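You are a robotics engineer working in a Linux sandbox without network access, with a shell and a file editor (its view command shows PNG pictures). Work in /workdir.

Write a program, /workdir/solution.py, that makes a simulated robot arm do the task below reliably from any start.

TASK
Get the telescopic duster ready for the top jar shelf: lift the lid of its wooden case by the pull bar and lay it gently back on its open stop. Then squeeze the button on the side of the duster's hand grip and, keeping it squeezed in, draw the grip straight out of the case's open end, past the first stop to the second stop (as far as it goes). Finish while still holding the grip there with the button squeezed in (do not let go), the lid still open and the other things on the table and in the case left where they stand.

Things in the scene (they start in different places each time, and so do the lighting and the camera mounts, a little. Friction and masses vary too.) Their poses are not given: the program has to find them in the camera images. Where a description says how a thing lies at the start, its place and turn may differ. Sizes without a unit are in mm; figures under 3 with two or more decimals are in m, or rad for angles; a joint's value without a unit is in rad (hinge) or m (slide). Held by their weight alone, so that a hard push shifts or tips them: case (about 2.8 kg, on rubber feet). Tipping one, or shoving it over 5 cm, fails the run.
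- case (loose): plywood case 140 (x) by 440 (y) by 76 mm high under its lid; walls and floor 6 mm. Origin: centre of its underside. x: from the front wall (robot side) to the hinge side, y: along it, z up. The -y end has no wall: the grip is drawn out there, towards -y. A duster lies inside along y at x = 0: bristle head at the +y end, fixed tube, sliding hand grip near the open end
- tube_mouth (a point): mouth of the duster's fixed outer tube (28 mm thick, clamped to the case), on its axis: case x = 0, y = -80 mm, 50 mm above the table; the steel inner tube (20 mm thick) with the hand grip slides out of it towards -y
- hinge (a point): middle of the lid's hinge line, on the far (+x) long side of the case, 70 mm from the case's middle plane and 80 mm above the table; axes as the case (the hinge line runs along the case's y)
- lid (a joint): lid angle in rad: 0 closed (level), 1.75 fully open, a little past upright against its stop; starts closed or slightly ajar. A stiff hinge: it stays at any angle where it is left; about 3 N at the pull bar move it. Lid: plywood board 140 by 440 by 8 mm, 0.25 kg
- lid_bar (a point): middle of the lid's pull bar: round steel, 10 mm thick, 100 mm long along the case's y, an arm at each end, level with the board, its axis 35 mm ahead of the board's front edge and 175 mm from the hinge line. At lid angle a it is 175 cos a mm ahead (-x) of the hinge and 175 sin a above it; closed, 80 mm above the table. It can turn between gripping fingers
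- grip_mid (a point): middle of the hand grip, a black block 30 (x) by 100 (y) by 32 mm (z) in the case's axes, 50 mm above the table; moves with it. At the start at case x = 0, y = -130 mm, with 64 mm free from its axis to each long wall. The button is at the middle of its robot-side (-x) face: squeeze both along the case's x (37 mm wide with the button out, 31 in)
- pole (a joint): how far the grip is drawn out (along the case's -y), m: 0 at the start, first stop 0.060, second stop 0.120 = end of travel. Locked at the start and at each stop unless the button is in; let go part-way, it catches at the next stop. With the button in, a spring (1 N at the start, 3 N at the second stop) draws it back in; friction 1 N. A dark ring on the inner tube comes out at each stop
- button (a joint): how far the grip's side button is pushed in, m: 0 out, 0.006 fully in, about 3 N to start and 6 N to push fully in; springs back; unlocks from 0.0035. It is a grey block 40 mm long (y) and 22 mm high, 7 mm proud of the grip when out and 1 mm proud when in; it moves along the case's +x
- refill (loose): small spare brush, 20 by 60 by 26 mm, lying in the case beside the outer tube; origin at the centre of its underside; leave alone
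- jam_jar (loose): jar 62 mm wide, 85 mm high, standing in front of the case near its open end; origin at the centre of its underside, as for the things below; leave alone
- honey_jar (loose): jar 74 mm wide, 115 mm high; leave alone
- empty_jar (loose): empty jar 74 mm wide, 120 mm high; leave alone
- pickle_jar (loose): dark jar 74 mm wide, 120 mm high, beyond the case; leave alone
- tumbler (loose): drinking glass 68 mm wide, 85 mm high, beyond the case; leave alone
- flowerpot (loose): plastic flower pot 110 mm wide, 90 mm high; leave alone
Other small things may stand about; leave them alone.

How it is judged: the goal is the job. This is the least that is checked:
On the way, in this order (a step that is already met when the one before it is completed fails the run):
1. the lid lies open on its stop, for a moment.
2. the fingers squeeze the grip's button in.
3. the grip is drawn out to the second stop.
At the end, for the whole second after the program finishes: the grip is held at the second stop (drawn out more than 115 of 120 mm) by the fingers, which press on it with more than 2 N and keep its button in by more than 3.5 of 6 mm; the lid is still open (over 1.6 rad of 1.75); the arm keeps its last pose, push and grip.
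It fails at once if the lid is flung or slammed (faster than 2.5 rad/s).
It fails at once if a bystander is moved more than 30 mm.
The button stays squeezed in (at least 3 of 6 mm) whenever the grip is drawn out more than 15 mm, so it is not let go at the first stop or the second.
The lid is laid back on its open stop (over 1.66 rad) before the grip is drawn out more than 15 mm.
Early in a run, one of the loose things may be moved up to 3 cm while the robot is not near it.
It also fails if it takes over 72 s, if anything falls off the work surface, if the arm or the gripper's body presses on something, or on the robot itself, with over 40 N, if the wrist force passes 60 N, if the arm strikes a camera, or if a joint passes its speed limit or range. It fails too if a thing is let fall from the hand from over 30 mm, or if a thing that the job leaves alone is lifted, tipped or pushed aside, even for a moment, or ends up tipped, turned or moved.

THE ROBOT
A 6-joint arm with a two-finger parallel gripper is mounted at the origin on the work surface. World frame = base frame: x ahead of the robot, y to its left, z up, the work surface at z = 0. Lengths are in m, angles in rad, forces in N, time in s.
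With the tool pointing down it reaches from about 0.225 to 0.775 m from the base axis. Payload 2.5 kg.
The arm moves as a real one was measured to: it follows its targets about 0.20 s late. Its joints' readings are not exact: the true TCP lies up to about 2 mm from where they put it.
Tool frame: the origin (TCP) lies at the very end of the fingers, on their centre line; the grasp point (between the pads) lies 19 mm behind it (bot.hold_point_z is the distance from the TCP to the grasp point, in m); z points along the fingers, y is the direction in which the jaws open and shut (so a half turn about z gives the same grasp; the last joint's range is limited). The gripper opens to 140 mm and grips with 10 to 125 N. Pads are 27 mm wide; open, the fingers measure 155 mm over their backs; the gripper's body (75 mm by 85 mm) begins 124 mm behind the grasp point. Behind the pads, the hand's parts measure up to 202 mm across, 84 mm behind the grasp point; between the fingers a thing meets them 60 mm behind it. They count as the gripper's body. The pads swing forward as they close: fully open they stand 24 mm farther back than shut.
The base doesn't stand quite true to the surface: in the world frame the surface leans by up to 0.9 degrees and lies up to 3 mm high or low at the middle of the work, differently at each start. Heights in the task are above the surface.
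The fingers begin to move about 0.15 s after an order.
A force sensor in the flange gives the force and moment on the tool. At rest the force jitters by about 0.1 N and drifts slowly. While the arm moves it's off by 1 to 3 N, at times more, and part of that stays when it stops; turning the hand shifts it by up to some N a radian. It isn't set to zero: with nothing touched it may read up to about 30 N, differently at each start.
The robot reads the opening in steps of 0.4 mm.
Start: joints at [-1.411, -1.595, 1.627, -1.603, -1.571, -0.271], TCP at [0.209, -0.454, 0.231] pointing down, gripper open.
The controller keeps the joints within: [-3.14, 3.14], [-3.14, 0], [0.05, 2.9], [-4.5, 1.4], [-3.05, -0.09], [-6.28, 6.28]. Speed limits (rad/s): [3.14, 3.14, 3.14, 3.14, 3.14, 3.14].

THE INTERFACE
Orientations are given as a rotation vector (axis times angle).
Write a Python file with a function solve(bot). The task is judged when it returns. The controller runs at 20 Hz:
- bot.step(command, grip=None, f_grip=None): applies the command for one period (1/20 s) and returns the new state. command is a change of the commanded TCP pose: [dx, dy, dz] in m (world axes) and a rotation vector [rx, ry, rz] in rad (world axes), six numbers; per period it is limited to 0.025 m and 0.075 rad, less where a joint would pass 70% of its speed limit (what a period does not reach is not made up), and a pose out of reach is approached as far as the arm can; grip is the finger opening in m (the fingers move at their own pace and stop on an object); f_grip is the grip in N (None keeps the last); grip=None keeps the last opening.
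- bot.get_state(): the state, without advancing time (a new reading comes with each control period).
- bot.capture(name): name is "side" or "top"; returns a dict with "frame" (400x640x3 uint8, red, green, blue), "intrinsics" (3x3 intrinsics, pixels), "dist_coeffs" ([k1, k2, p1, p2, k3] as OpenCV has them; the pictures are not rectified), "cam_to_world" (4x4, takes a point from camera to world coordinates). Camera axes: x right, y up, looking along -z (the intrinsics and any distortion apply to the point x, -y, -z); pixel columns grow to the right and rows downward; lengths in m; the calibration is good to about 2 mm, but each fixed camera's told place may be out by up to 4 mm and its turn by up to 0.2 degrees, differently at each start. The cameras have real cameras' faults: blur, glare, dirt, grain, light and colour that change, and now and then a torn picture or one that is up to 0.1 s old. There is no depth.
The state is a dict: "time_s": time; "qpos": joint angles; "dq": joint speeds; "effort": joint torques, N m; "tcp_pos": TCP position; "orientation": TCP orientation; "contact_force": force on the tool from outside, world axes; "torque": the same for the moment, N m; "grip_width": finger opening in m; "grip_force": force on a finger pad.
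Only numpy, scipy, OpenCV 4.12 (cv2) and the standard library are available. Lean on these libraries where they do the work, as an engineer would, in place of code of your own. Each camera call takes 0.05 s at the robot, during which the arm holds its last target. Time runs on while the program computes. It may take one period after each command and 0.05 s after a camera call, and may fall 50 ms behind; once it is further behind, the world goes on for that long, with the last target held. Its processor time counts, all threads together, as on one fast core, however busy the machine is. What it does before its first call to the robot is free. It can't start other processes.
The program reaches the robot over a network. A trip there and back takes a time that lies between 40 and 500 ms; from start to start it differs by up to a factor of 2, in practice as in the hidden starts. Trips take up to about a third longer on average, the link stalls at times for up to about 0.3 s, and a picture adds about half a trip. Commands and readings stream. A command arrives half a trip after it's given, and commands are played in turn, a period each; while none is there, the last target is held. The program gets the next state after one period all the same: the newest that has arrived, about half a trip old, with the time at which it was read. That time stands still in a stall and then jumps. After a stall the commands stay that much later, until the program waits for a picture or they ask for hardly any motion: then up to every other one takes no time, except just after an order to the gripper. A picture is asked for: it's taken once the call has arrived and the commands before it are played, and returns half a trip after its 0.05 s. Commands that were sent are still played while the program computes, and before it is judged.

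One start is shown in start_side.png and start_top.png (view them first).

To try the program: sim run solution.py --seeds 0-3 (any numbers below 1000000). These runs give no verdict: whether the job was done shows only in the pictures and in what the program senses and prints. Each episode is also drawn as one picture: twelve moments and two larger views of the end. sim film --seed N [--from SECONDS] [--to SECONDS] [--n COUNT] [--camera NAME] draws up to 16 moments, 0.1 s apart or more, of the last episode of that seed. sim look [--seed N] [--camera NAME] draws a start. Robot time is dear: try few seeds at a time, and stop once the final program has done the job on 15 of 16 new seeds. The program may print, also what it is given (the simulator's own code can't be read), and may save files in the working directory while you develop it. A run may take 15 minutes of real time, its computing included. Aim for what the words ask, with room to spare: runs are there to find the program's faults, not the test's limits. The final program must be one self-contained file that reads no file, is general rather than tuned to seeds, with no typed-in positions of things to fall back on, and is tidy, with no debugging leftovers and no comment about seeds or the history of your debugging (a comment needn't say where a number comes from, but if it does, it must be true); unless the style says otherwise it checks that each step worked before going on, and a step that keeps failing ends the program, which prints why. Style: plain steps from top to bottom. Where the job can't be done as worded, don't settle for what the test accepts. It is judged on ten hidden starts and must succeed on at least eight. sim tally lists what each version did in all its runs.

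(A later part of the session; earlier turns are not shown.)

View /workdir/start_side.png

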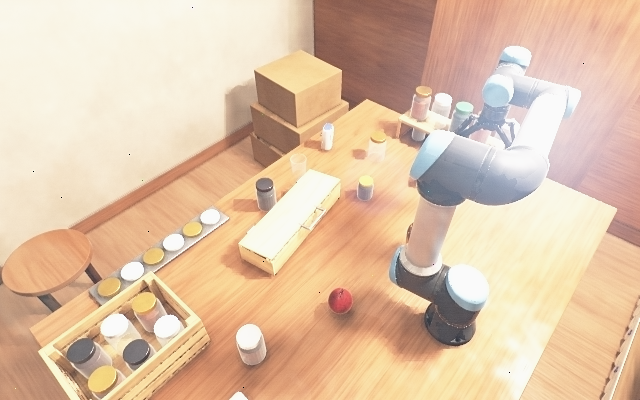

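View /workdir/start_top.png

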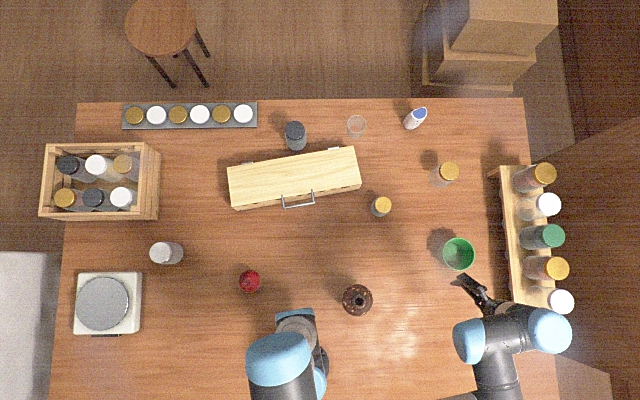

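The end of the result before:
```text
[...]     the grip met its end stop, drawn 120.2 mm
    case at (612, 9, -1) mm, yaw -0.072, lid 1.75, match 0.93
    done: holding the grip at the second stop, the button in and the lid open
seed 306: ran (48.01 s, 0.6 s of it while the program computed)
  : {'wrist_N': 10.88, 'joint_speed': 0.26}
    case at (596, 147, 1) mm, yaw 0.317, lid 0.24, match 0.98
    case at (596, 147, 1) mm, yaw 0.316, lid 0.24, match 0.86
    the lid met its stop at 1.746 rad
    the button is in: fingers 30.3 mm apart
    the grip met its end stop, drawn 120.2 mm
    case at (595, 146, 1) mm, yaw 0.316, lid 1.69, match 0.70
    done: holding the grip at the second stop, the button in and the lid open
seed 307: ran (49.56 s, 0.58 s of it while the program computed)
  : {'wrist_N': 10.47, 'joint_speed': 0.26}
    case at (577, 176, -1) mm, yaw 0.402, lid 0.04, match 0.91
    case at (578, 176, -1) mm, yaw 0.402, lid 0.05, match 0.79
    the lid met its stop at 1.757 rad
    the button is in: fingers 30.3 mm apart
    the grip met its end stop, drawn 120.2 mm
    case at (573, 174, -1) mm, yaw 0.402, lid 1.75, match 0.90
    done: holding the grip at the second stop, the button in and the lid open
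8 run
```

```bash
cd /workdir; sim run solution.py --seeds 308-315 | grep -v drawn, | sed 's/peaks (.*limit)//' | grep -v printed
python3 - <<'E'
import cv2,glob,numpy as np
T=[];D=[]
for s in range(300,316):
    im=cv2.imread(glob.glob(f'/workdir/pics/film_*_{s}.png')[0])
    t=im[760:1060,100:560].copy(); cv2.putText(t,str(s),(5,290),0,.7,(0,255,255),2); T.append(t)
    D.append(cv2.resize(cv2.convertScaleAbs(cv2.absdiff(im[:225,:300],im[450:675,900:]),alpha=3),(460,345)))
for n,X in(('ends',T),('diffs',D)): cv2.imwrite(f'/workdir/pics/{n}.png',np.vstack([np.hstack(X[i:i+4]) for i in range(0,16,4)]))
E
```

View /workdir/pics/ends.png

View /workdir/pics/diffs.png

```text
seed 308: ran (46.47 s, 0.66 s of it while the program computed)
  : {'wrist_N': 9.7, 'joint_speed': 0.38}
    case at (595, -22, 2) mm, yaw -0.514, lid 0.19, match 0.94
    case at (595, -22, 2) mm, yaw -0.512, lid 0.21, match 0.82
    the lid met its stop at 1.737 rad
    the button is in: fingers 29.9 mm apart
    the grip met its end stop, drawn 120.2 mm
    case at (598, -24, 2) mm, yaw -0.512, lid 1.73, match 0.99
    done: holding the grip at the second stop, the button in and the lid open
seed 309: ran (48.93 s, 0.59 s of it while the program computed)
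  : {'wrist_N': 12.36, 'joint_speed': 0.29}
    case at (532, 138, -1) mm, yaw 0.225, lid 0.02, match 0.89
    case at (532, 138, -1) mm, yaw 0.225, lid 0.01, match 0.83
    the lid met its stop at 1.750 rad
    the button is in: fingers 29.9 mm apart
    the grip met its end stop, drawn 120.3 mm
    case at (526, 137, -1) mm, yaw 0.225, lid 1.75, match 0.89
    done: holding the grip at the second stop, the button in and the lid open
seed 310: ran (49.52 s, 0.63 s of it while the program computed)
  : {'wrist_N': 9.89, 'joint_speed': 0.35}
    case at (556, 133, -0) mm, yaw -0.186, lid 0.12, match 0.95
    case at (556, 133, -0) mm, yaw -0.186, lid 0.12, match 0.83
    the lid met its stop at 1.754 rad
    the button is in: fingers 30.3 mm apart
    the grip met its end stop, drawn 120.2 mm
    case at (557, 133, -0) mm, yaw -0.186, lid 1.75, match 0.93
    done: holding the grip at the second stop, the button in and the lid open
seed 311: ran (48.73 s, 0.7 s of it while the program computed)
  : {'wrist_N': 10.08, 'joint_speed': 0.34}
    case at (555, 105, 1) mm, yaw -0.152, lid 0.08, match 0.96
    case at (555, 105, 1) mm, yaw -0.151, lid 0.08, match 0.85
    the lid met its stop at 1.745 rad
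    the button is in: fingers 29.9 mm apart
    the grip met its end stop, drawn 120.2 mm
    case at (556, 105, 1) mm, yaw -0.151, lid 1.74, match 0.83
    done: holding the grip at the second stop, the button in and the lid open
seed 312: ran (48.58 s, 0.57 s of it while the program computed)
  : {'wrist_N': 9.27, 'joint_speed': 0.32}
    case at (648, 3, 0) mm, yaw -0.183, lid 0.13, match 0.93
    case at (648, 3, 0) mm, yaw -0.184, lid 0.13, match 0.85
    the lid met its stop at 1.753 rad
    the button is in: fingers 30.3 mm apart
    the grip met its end stop, drawn 120.3 mm
    case at (651, 3, 0) mm, yaw -0.184, lid 1.75, match 0.73
    done: holding the grip at the second stop, the button in and the lid open
seed 313: ran (48.29 s, 0.52 s of it while the program computed)
  : {'wrist_N': 12.54, 'joint_speed': 0.3}
    case at (533, 90, 0) mm, yaw 0.158, lid 0.11, match 0.94
    case at (533, 90, 0) mm, yaw 0.159, lid 0.11, match 0.81
    the lid met its stop at 1.739 rad
    the button is in: fingers 29.9 mm apart
    the grip met its end stop, drawn 120.3 mm
    case at (532, 90, 0) mm, yaw 0.159, lid 1.73, match 0.91
    done: holding the grip at the second stop, the button in and the lid open
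seed 314: ran (49.06 s, 0.6 s of it while the program computed)
  : {'wrist_N': 9.79, 'joint_speed': 0.34}
    case at (643, 94, -0) mm, yaw -0.322, lid 0.02, match 0.89
    case at (643, 94, -0) mm, yaw -0.324, lid 0.02, match 0.75
    the lid met its stop at 1.746 rad
    the button is in: fingers 29.9 mm apart
    the grip met its end stop, drawn 120.2 mm
    case at (642, 94, -0) mm, yaw -0.324, lid 1.74, match 0.85
    done: holding the grip at the second stop, the button in and the lid open
seed 315: ran (48.03 s, 0.57 s of it while the program computed)
  : {'wrist_N': 10.54, 'joint_speed': 0.35}
    case at (509, 151, 1) mm, yaw -0.073, lid 0.17, match 0.89
    case at (508, 151, 1) mm, yaw -0.074, lid 0.18, match 0.67
    the lid met its stop at 1.752 rad
    the button is in: fingers 30.3 mm apart
    the grip met its end stop, drawn 120.2 mm
    case at (509, 151, 1) mm, yaw -0.074, lid 1.69, match 0.63
    done: holding the grip at the second stop, the button in and the lid open
8 run
```

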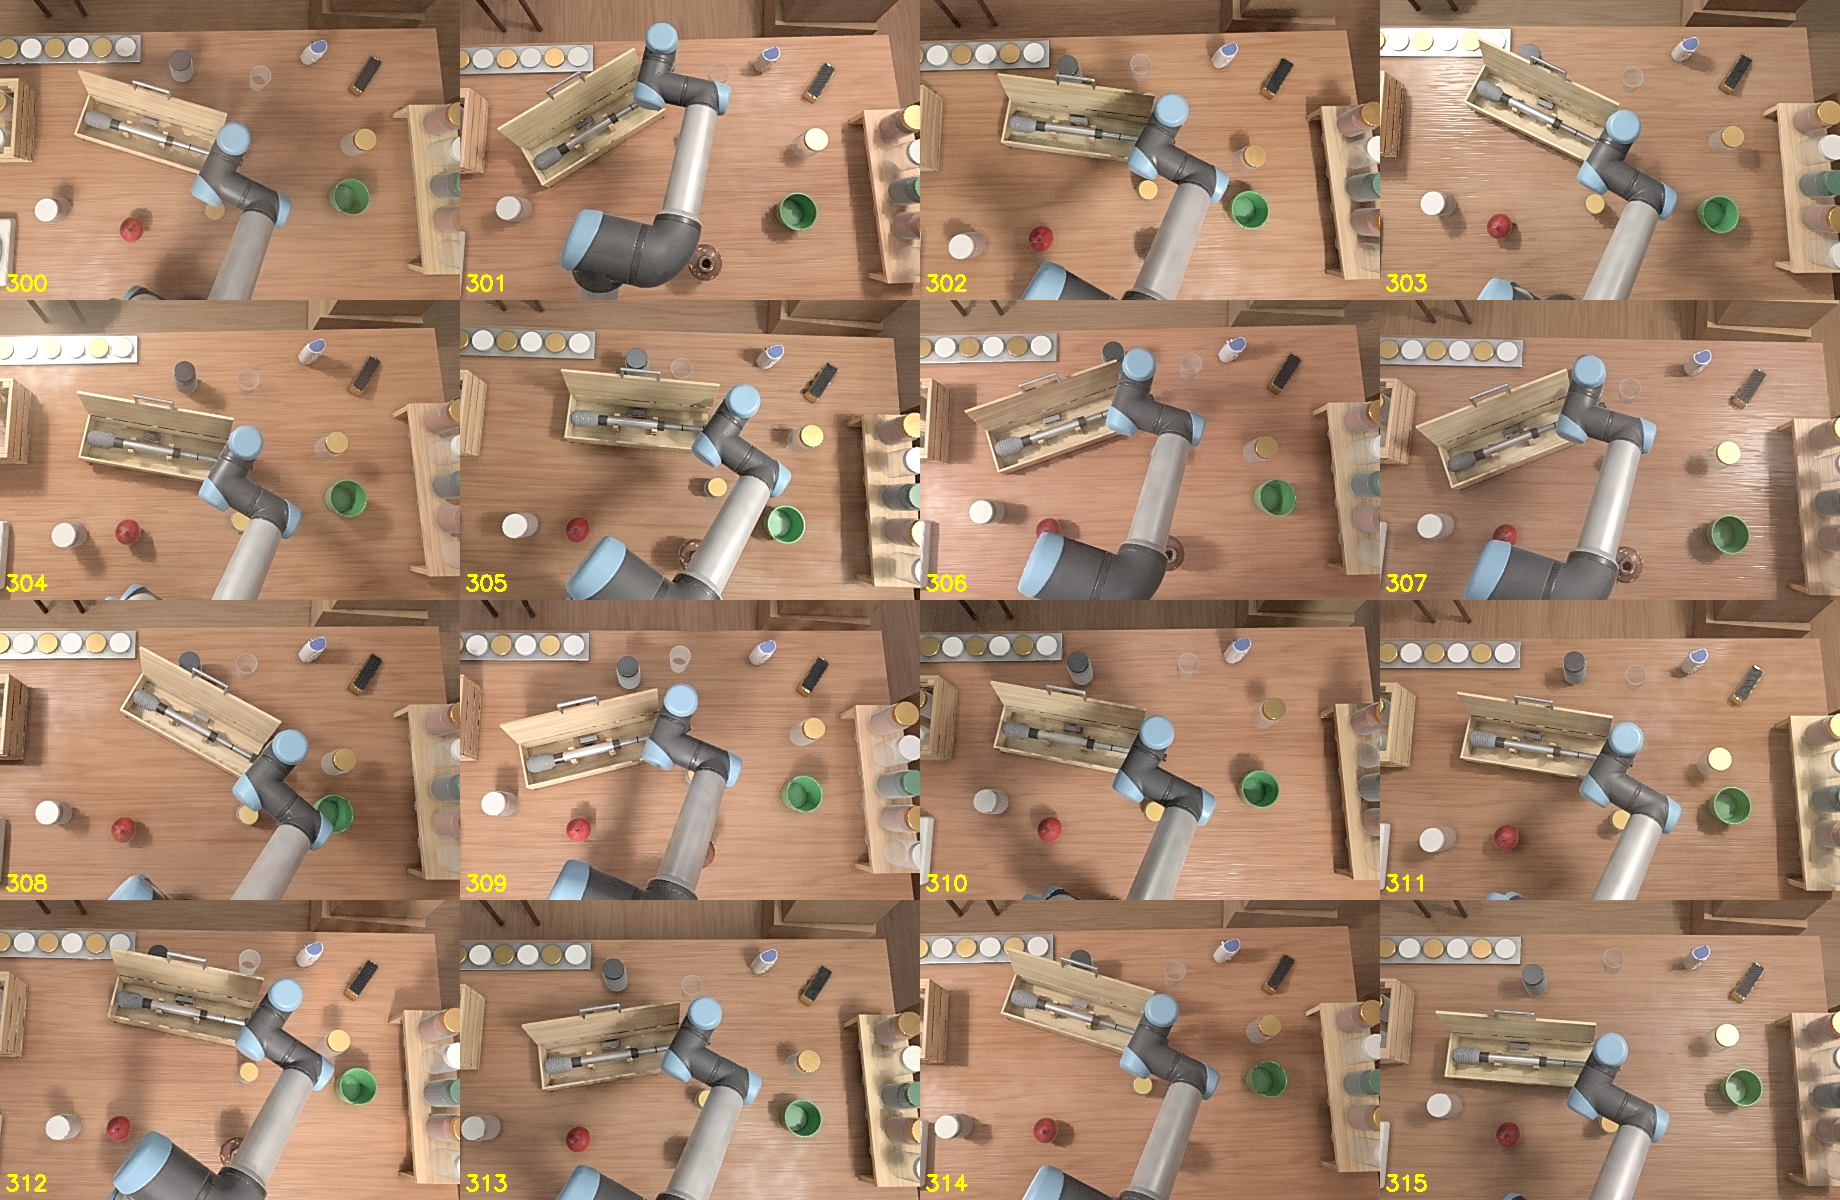

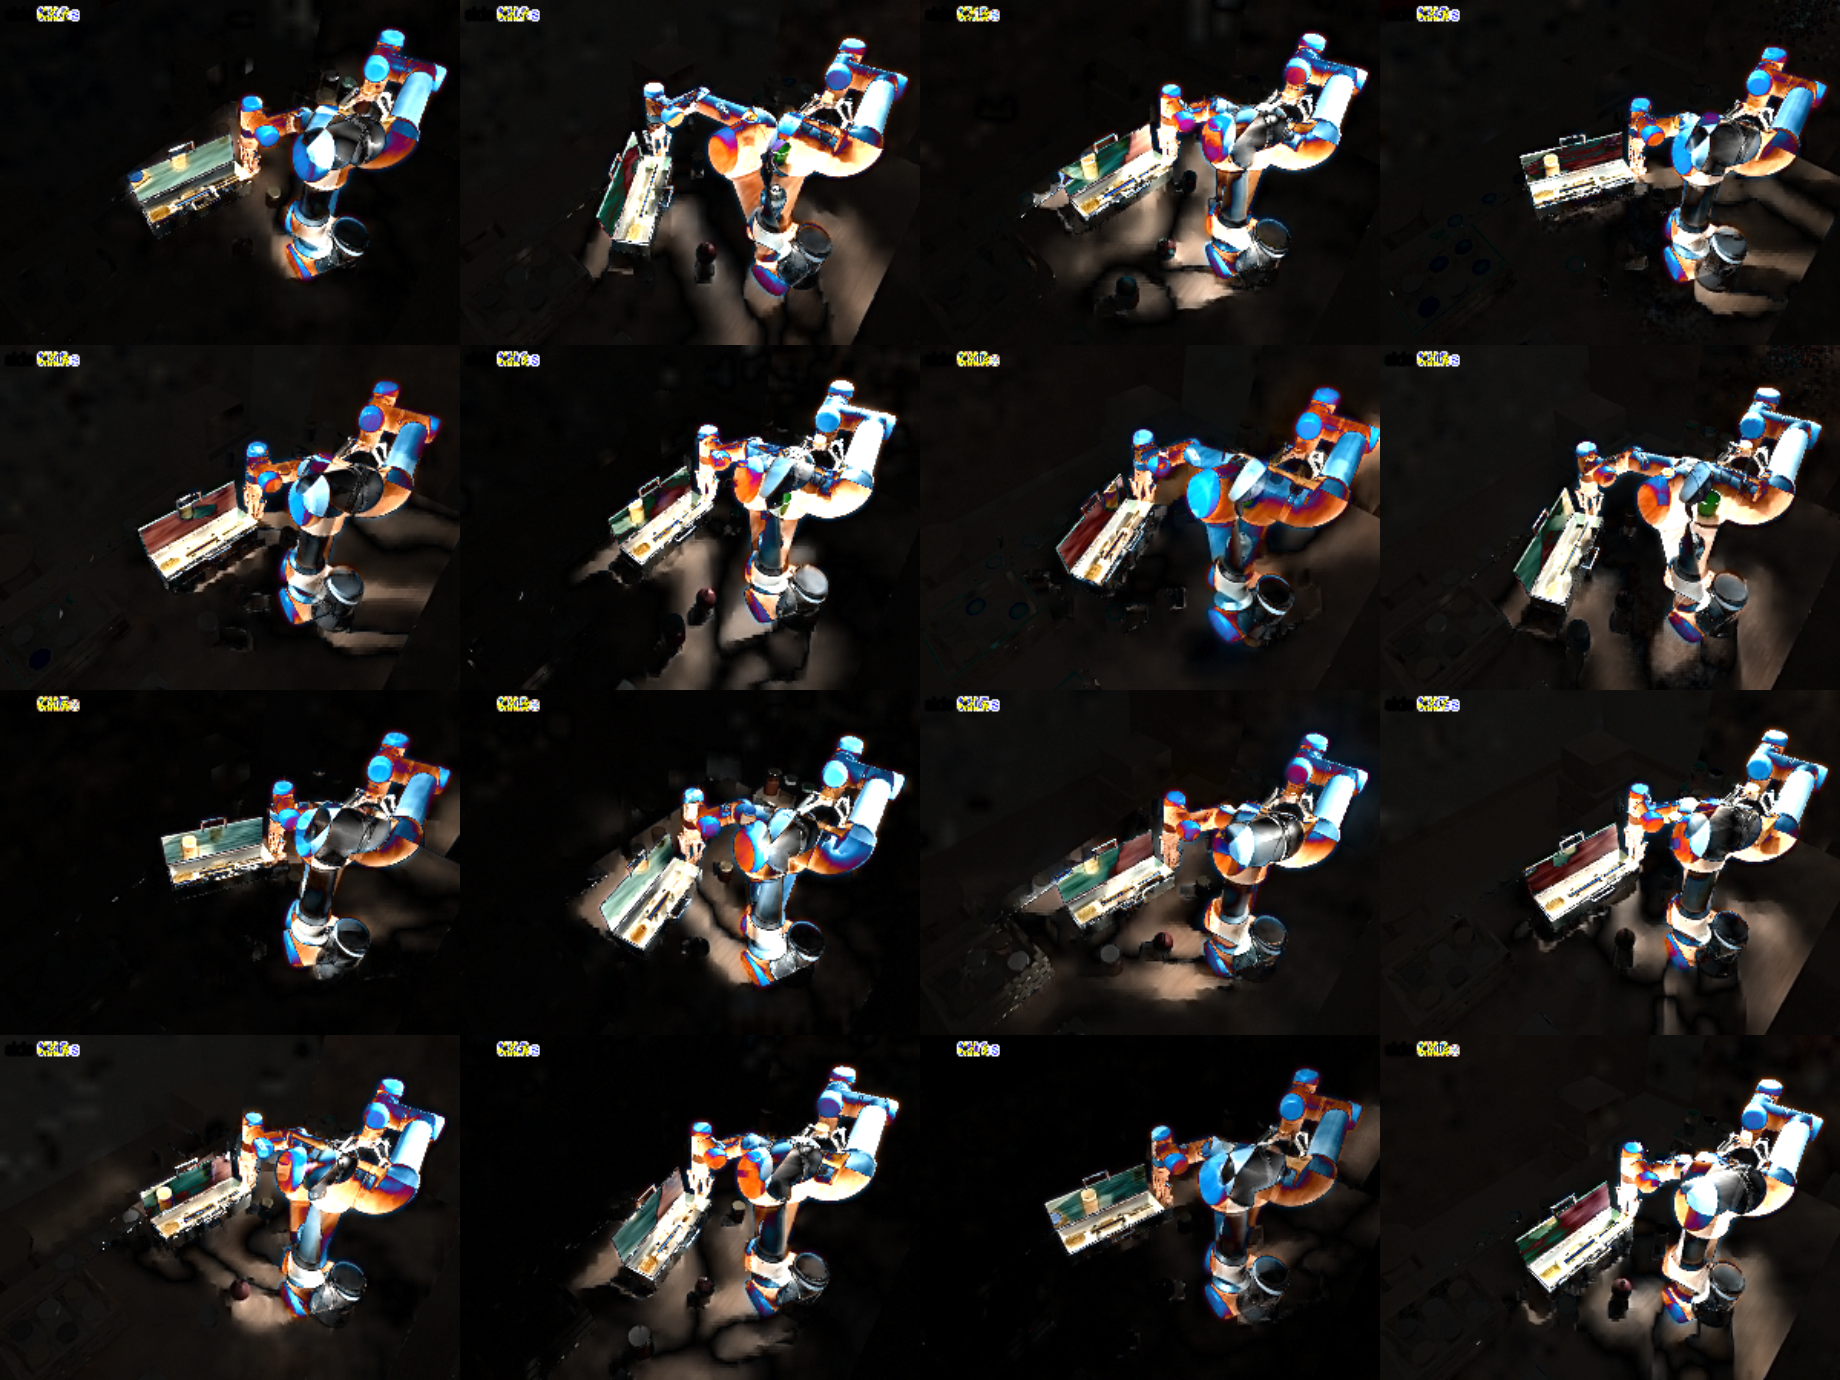

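```bash
cd /workdir; p=$(sim film --seed 301 --from 28 --to 49 --n 4 --camera side | grep -o '/workdir.*png'); cp $p pics/a.png; p=$(sim film --seed 301 --from 0 --to 49 --n 4 --camera top| grep -o '/workdir.*png'); cp $p pics/b.png; sim tally | tail -20
```

View /workdir/pics/a.png

View /workdir/pics/b.png

```text
version 1, cap.py: 14 runs, on seeds 0-13; peak wrist force 0 N, highest fall 0 mm, largest shift of a thing to be left alone 0 mm
version 2, exp.py: 1 runs, on seeds 0; peak wrist force 30 N, highest fall 0 mm, largest shift of a thing to be left alone 4 mm
version 3, dev.py: 1 runs, on seeds 0; peak wrist force 11 N, highest fall 0 mm, largest shift of a thing to be left alone 0 mm
version 4, dev.py: 4 runs, on seeds 6,9,11,13; peak wrist force 12 N, highest fall 0 mm, largest shift of a thing to be left alone 1 mm
version 5, solution.py: 6 runs, on seeds 100-105; peak wrist force 12 N, highest fall 0 mm, largest shift of a thing to be left alone 0 mm
version 6, dev.py: 1 runs, on seeds 101; peak wrist force 10 N, highest fall 0 mm, largest shift of a thing to be left alone 0 mm
version 7, dev.py: 2 runs, on seeds 101,104; peak wrist force 10 N, highest fall 0 mm, largest shift of a thing to be left alone 0 mm
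version 8, solution.py: 8 runs, on seeds 200-207; peak wrist force 14 N, highest fall 0 mm, largest shift of a thing to be left alone 1 mm
version 9, dev.py: 2 runs, on seeds 205,207; peak wrist force 11 N, highest fall 0 mm, largest shift of a thing to be left alone 0 mm
version 10, solution.py as it stands: 16 runs, on seeds 300-315; peak wrist force 12 N, highest fall 0 mm, largest shift of a thing to be left alone 0 mm
```

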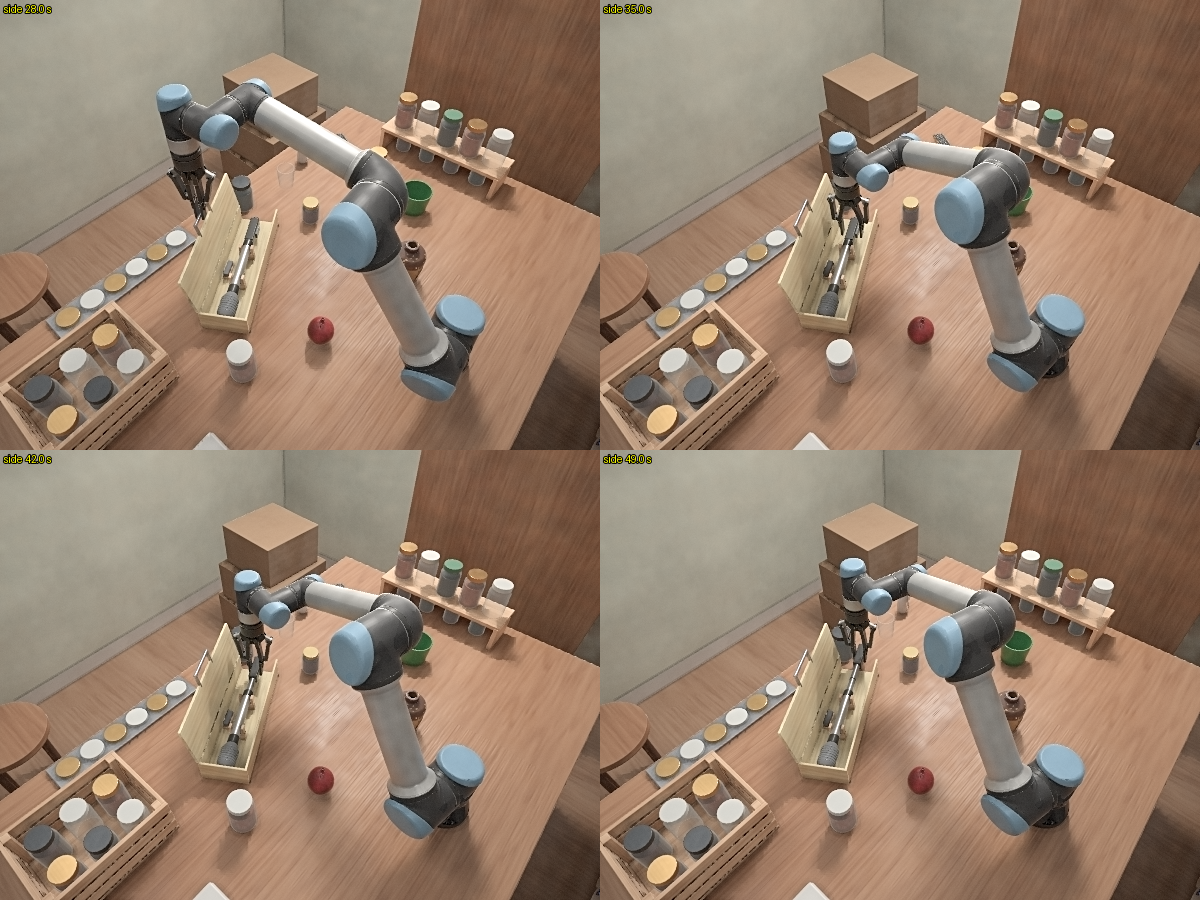

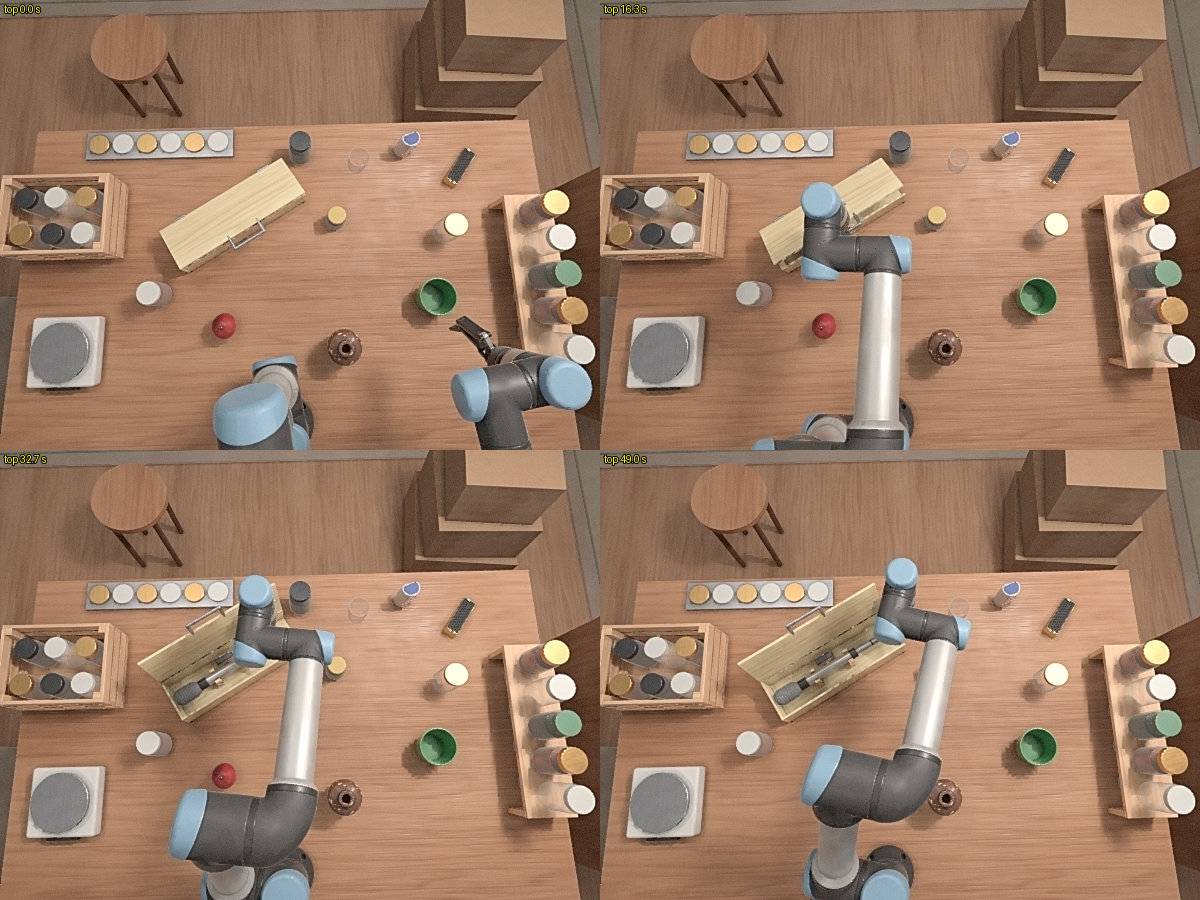

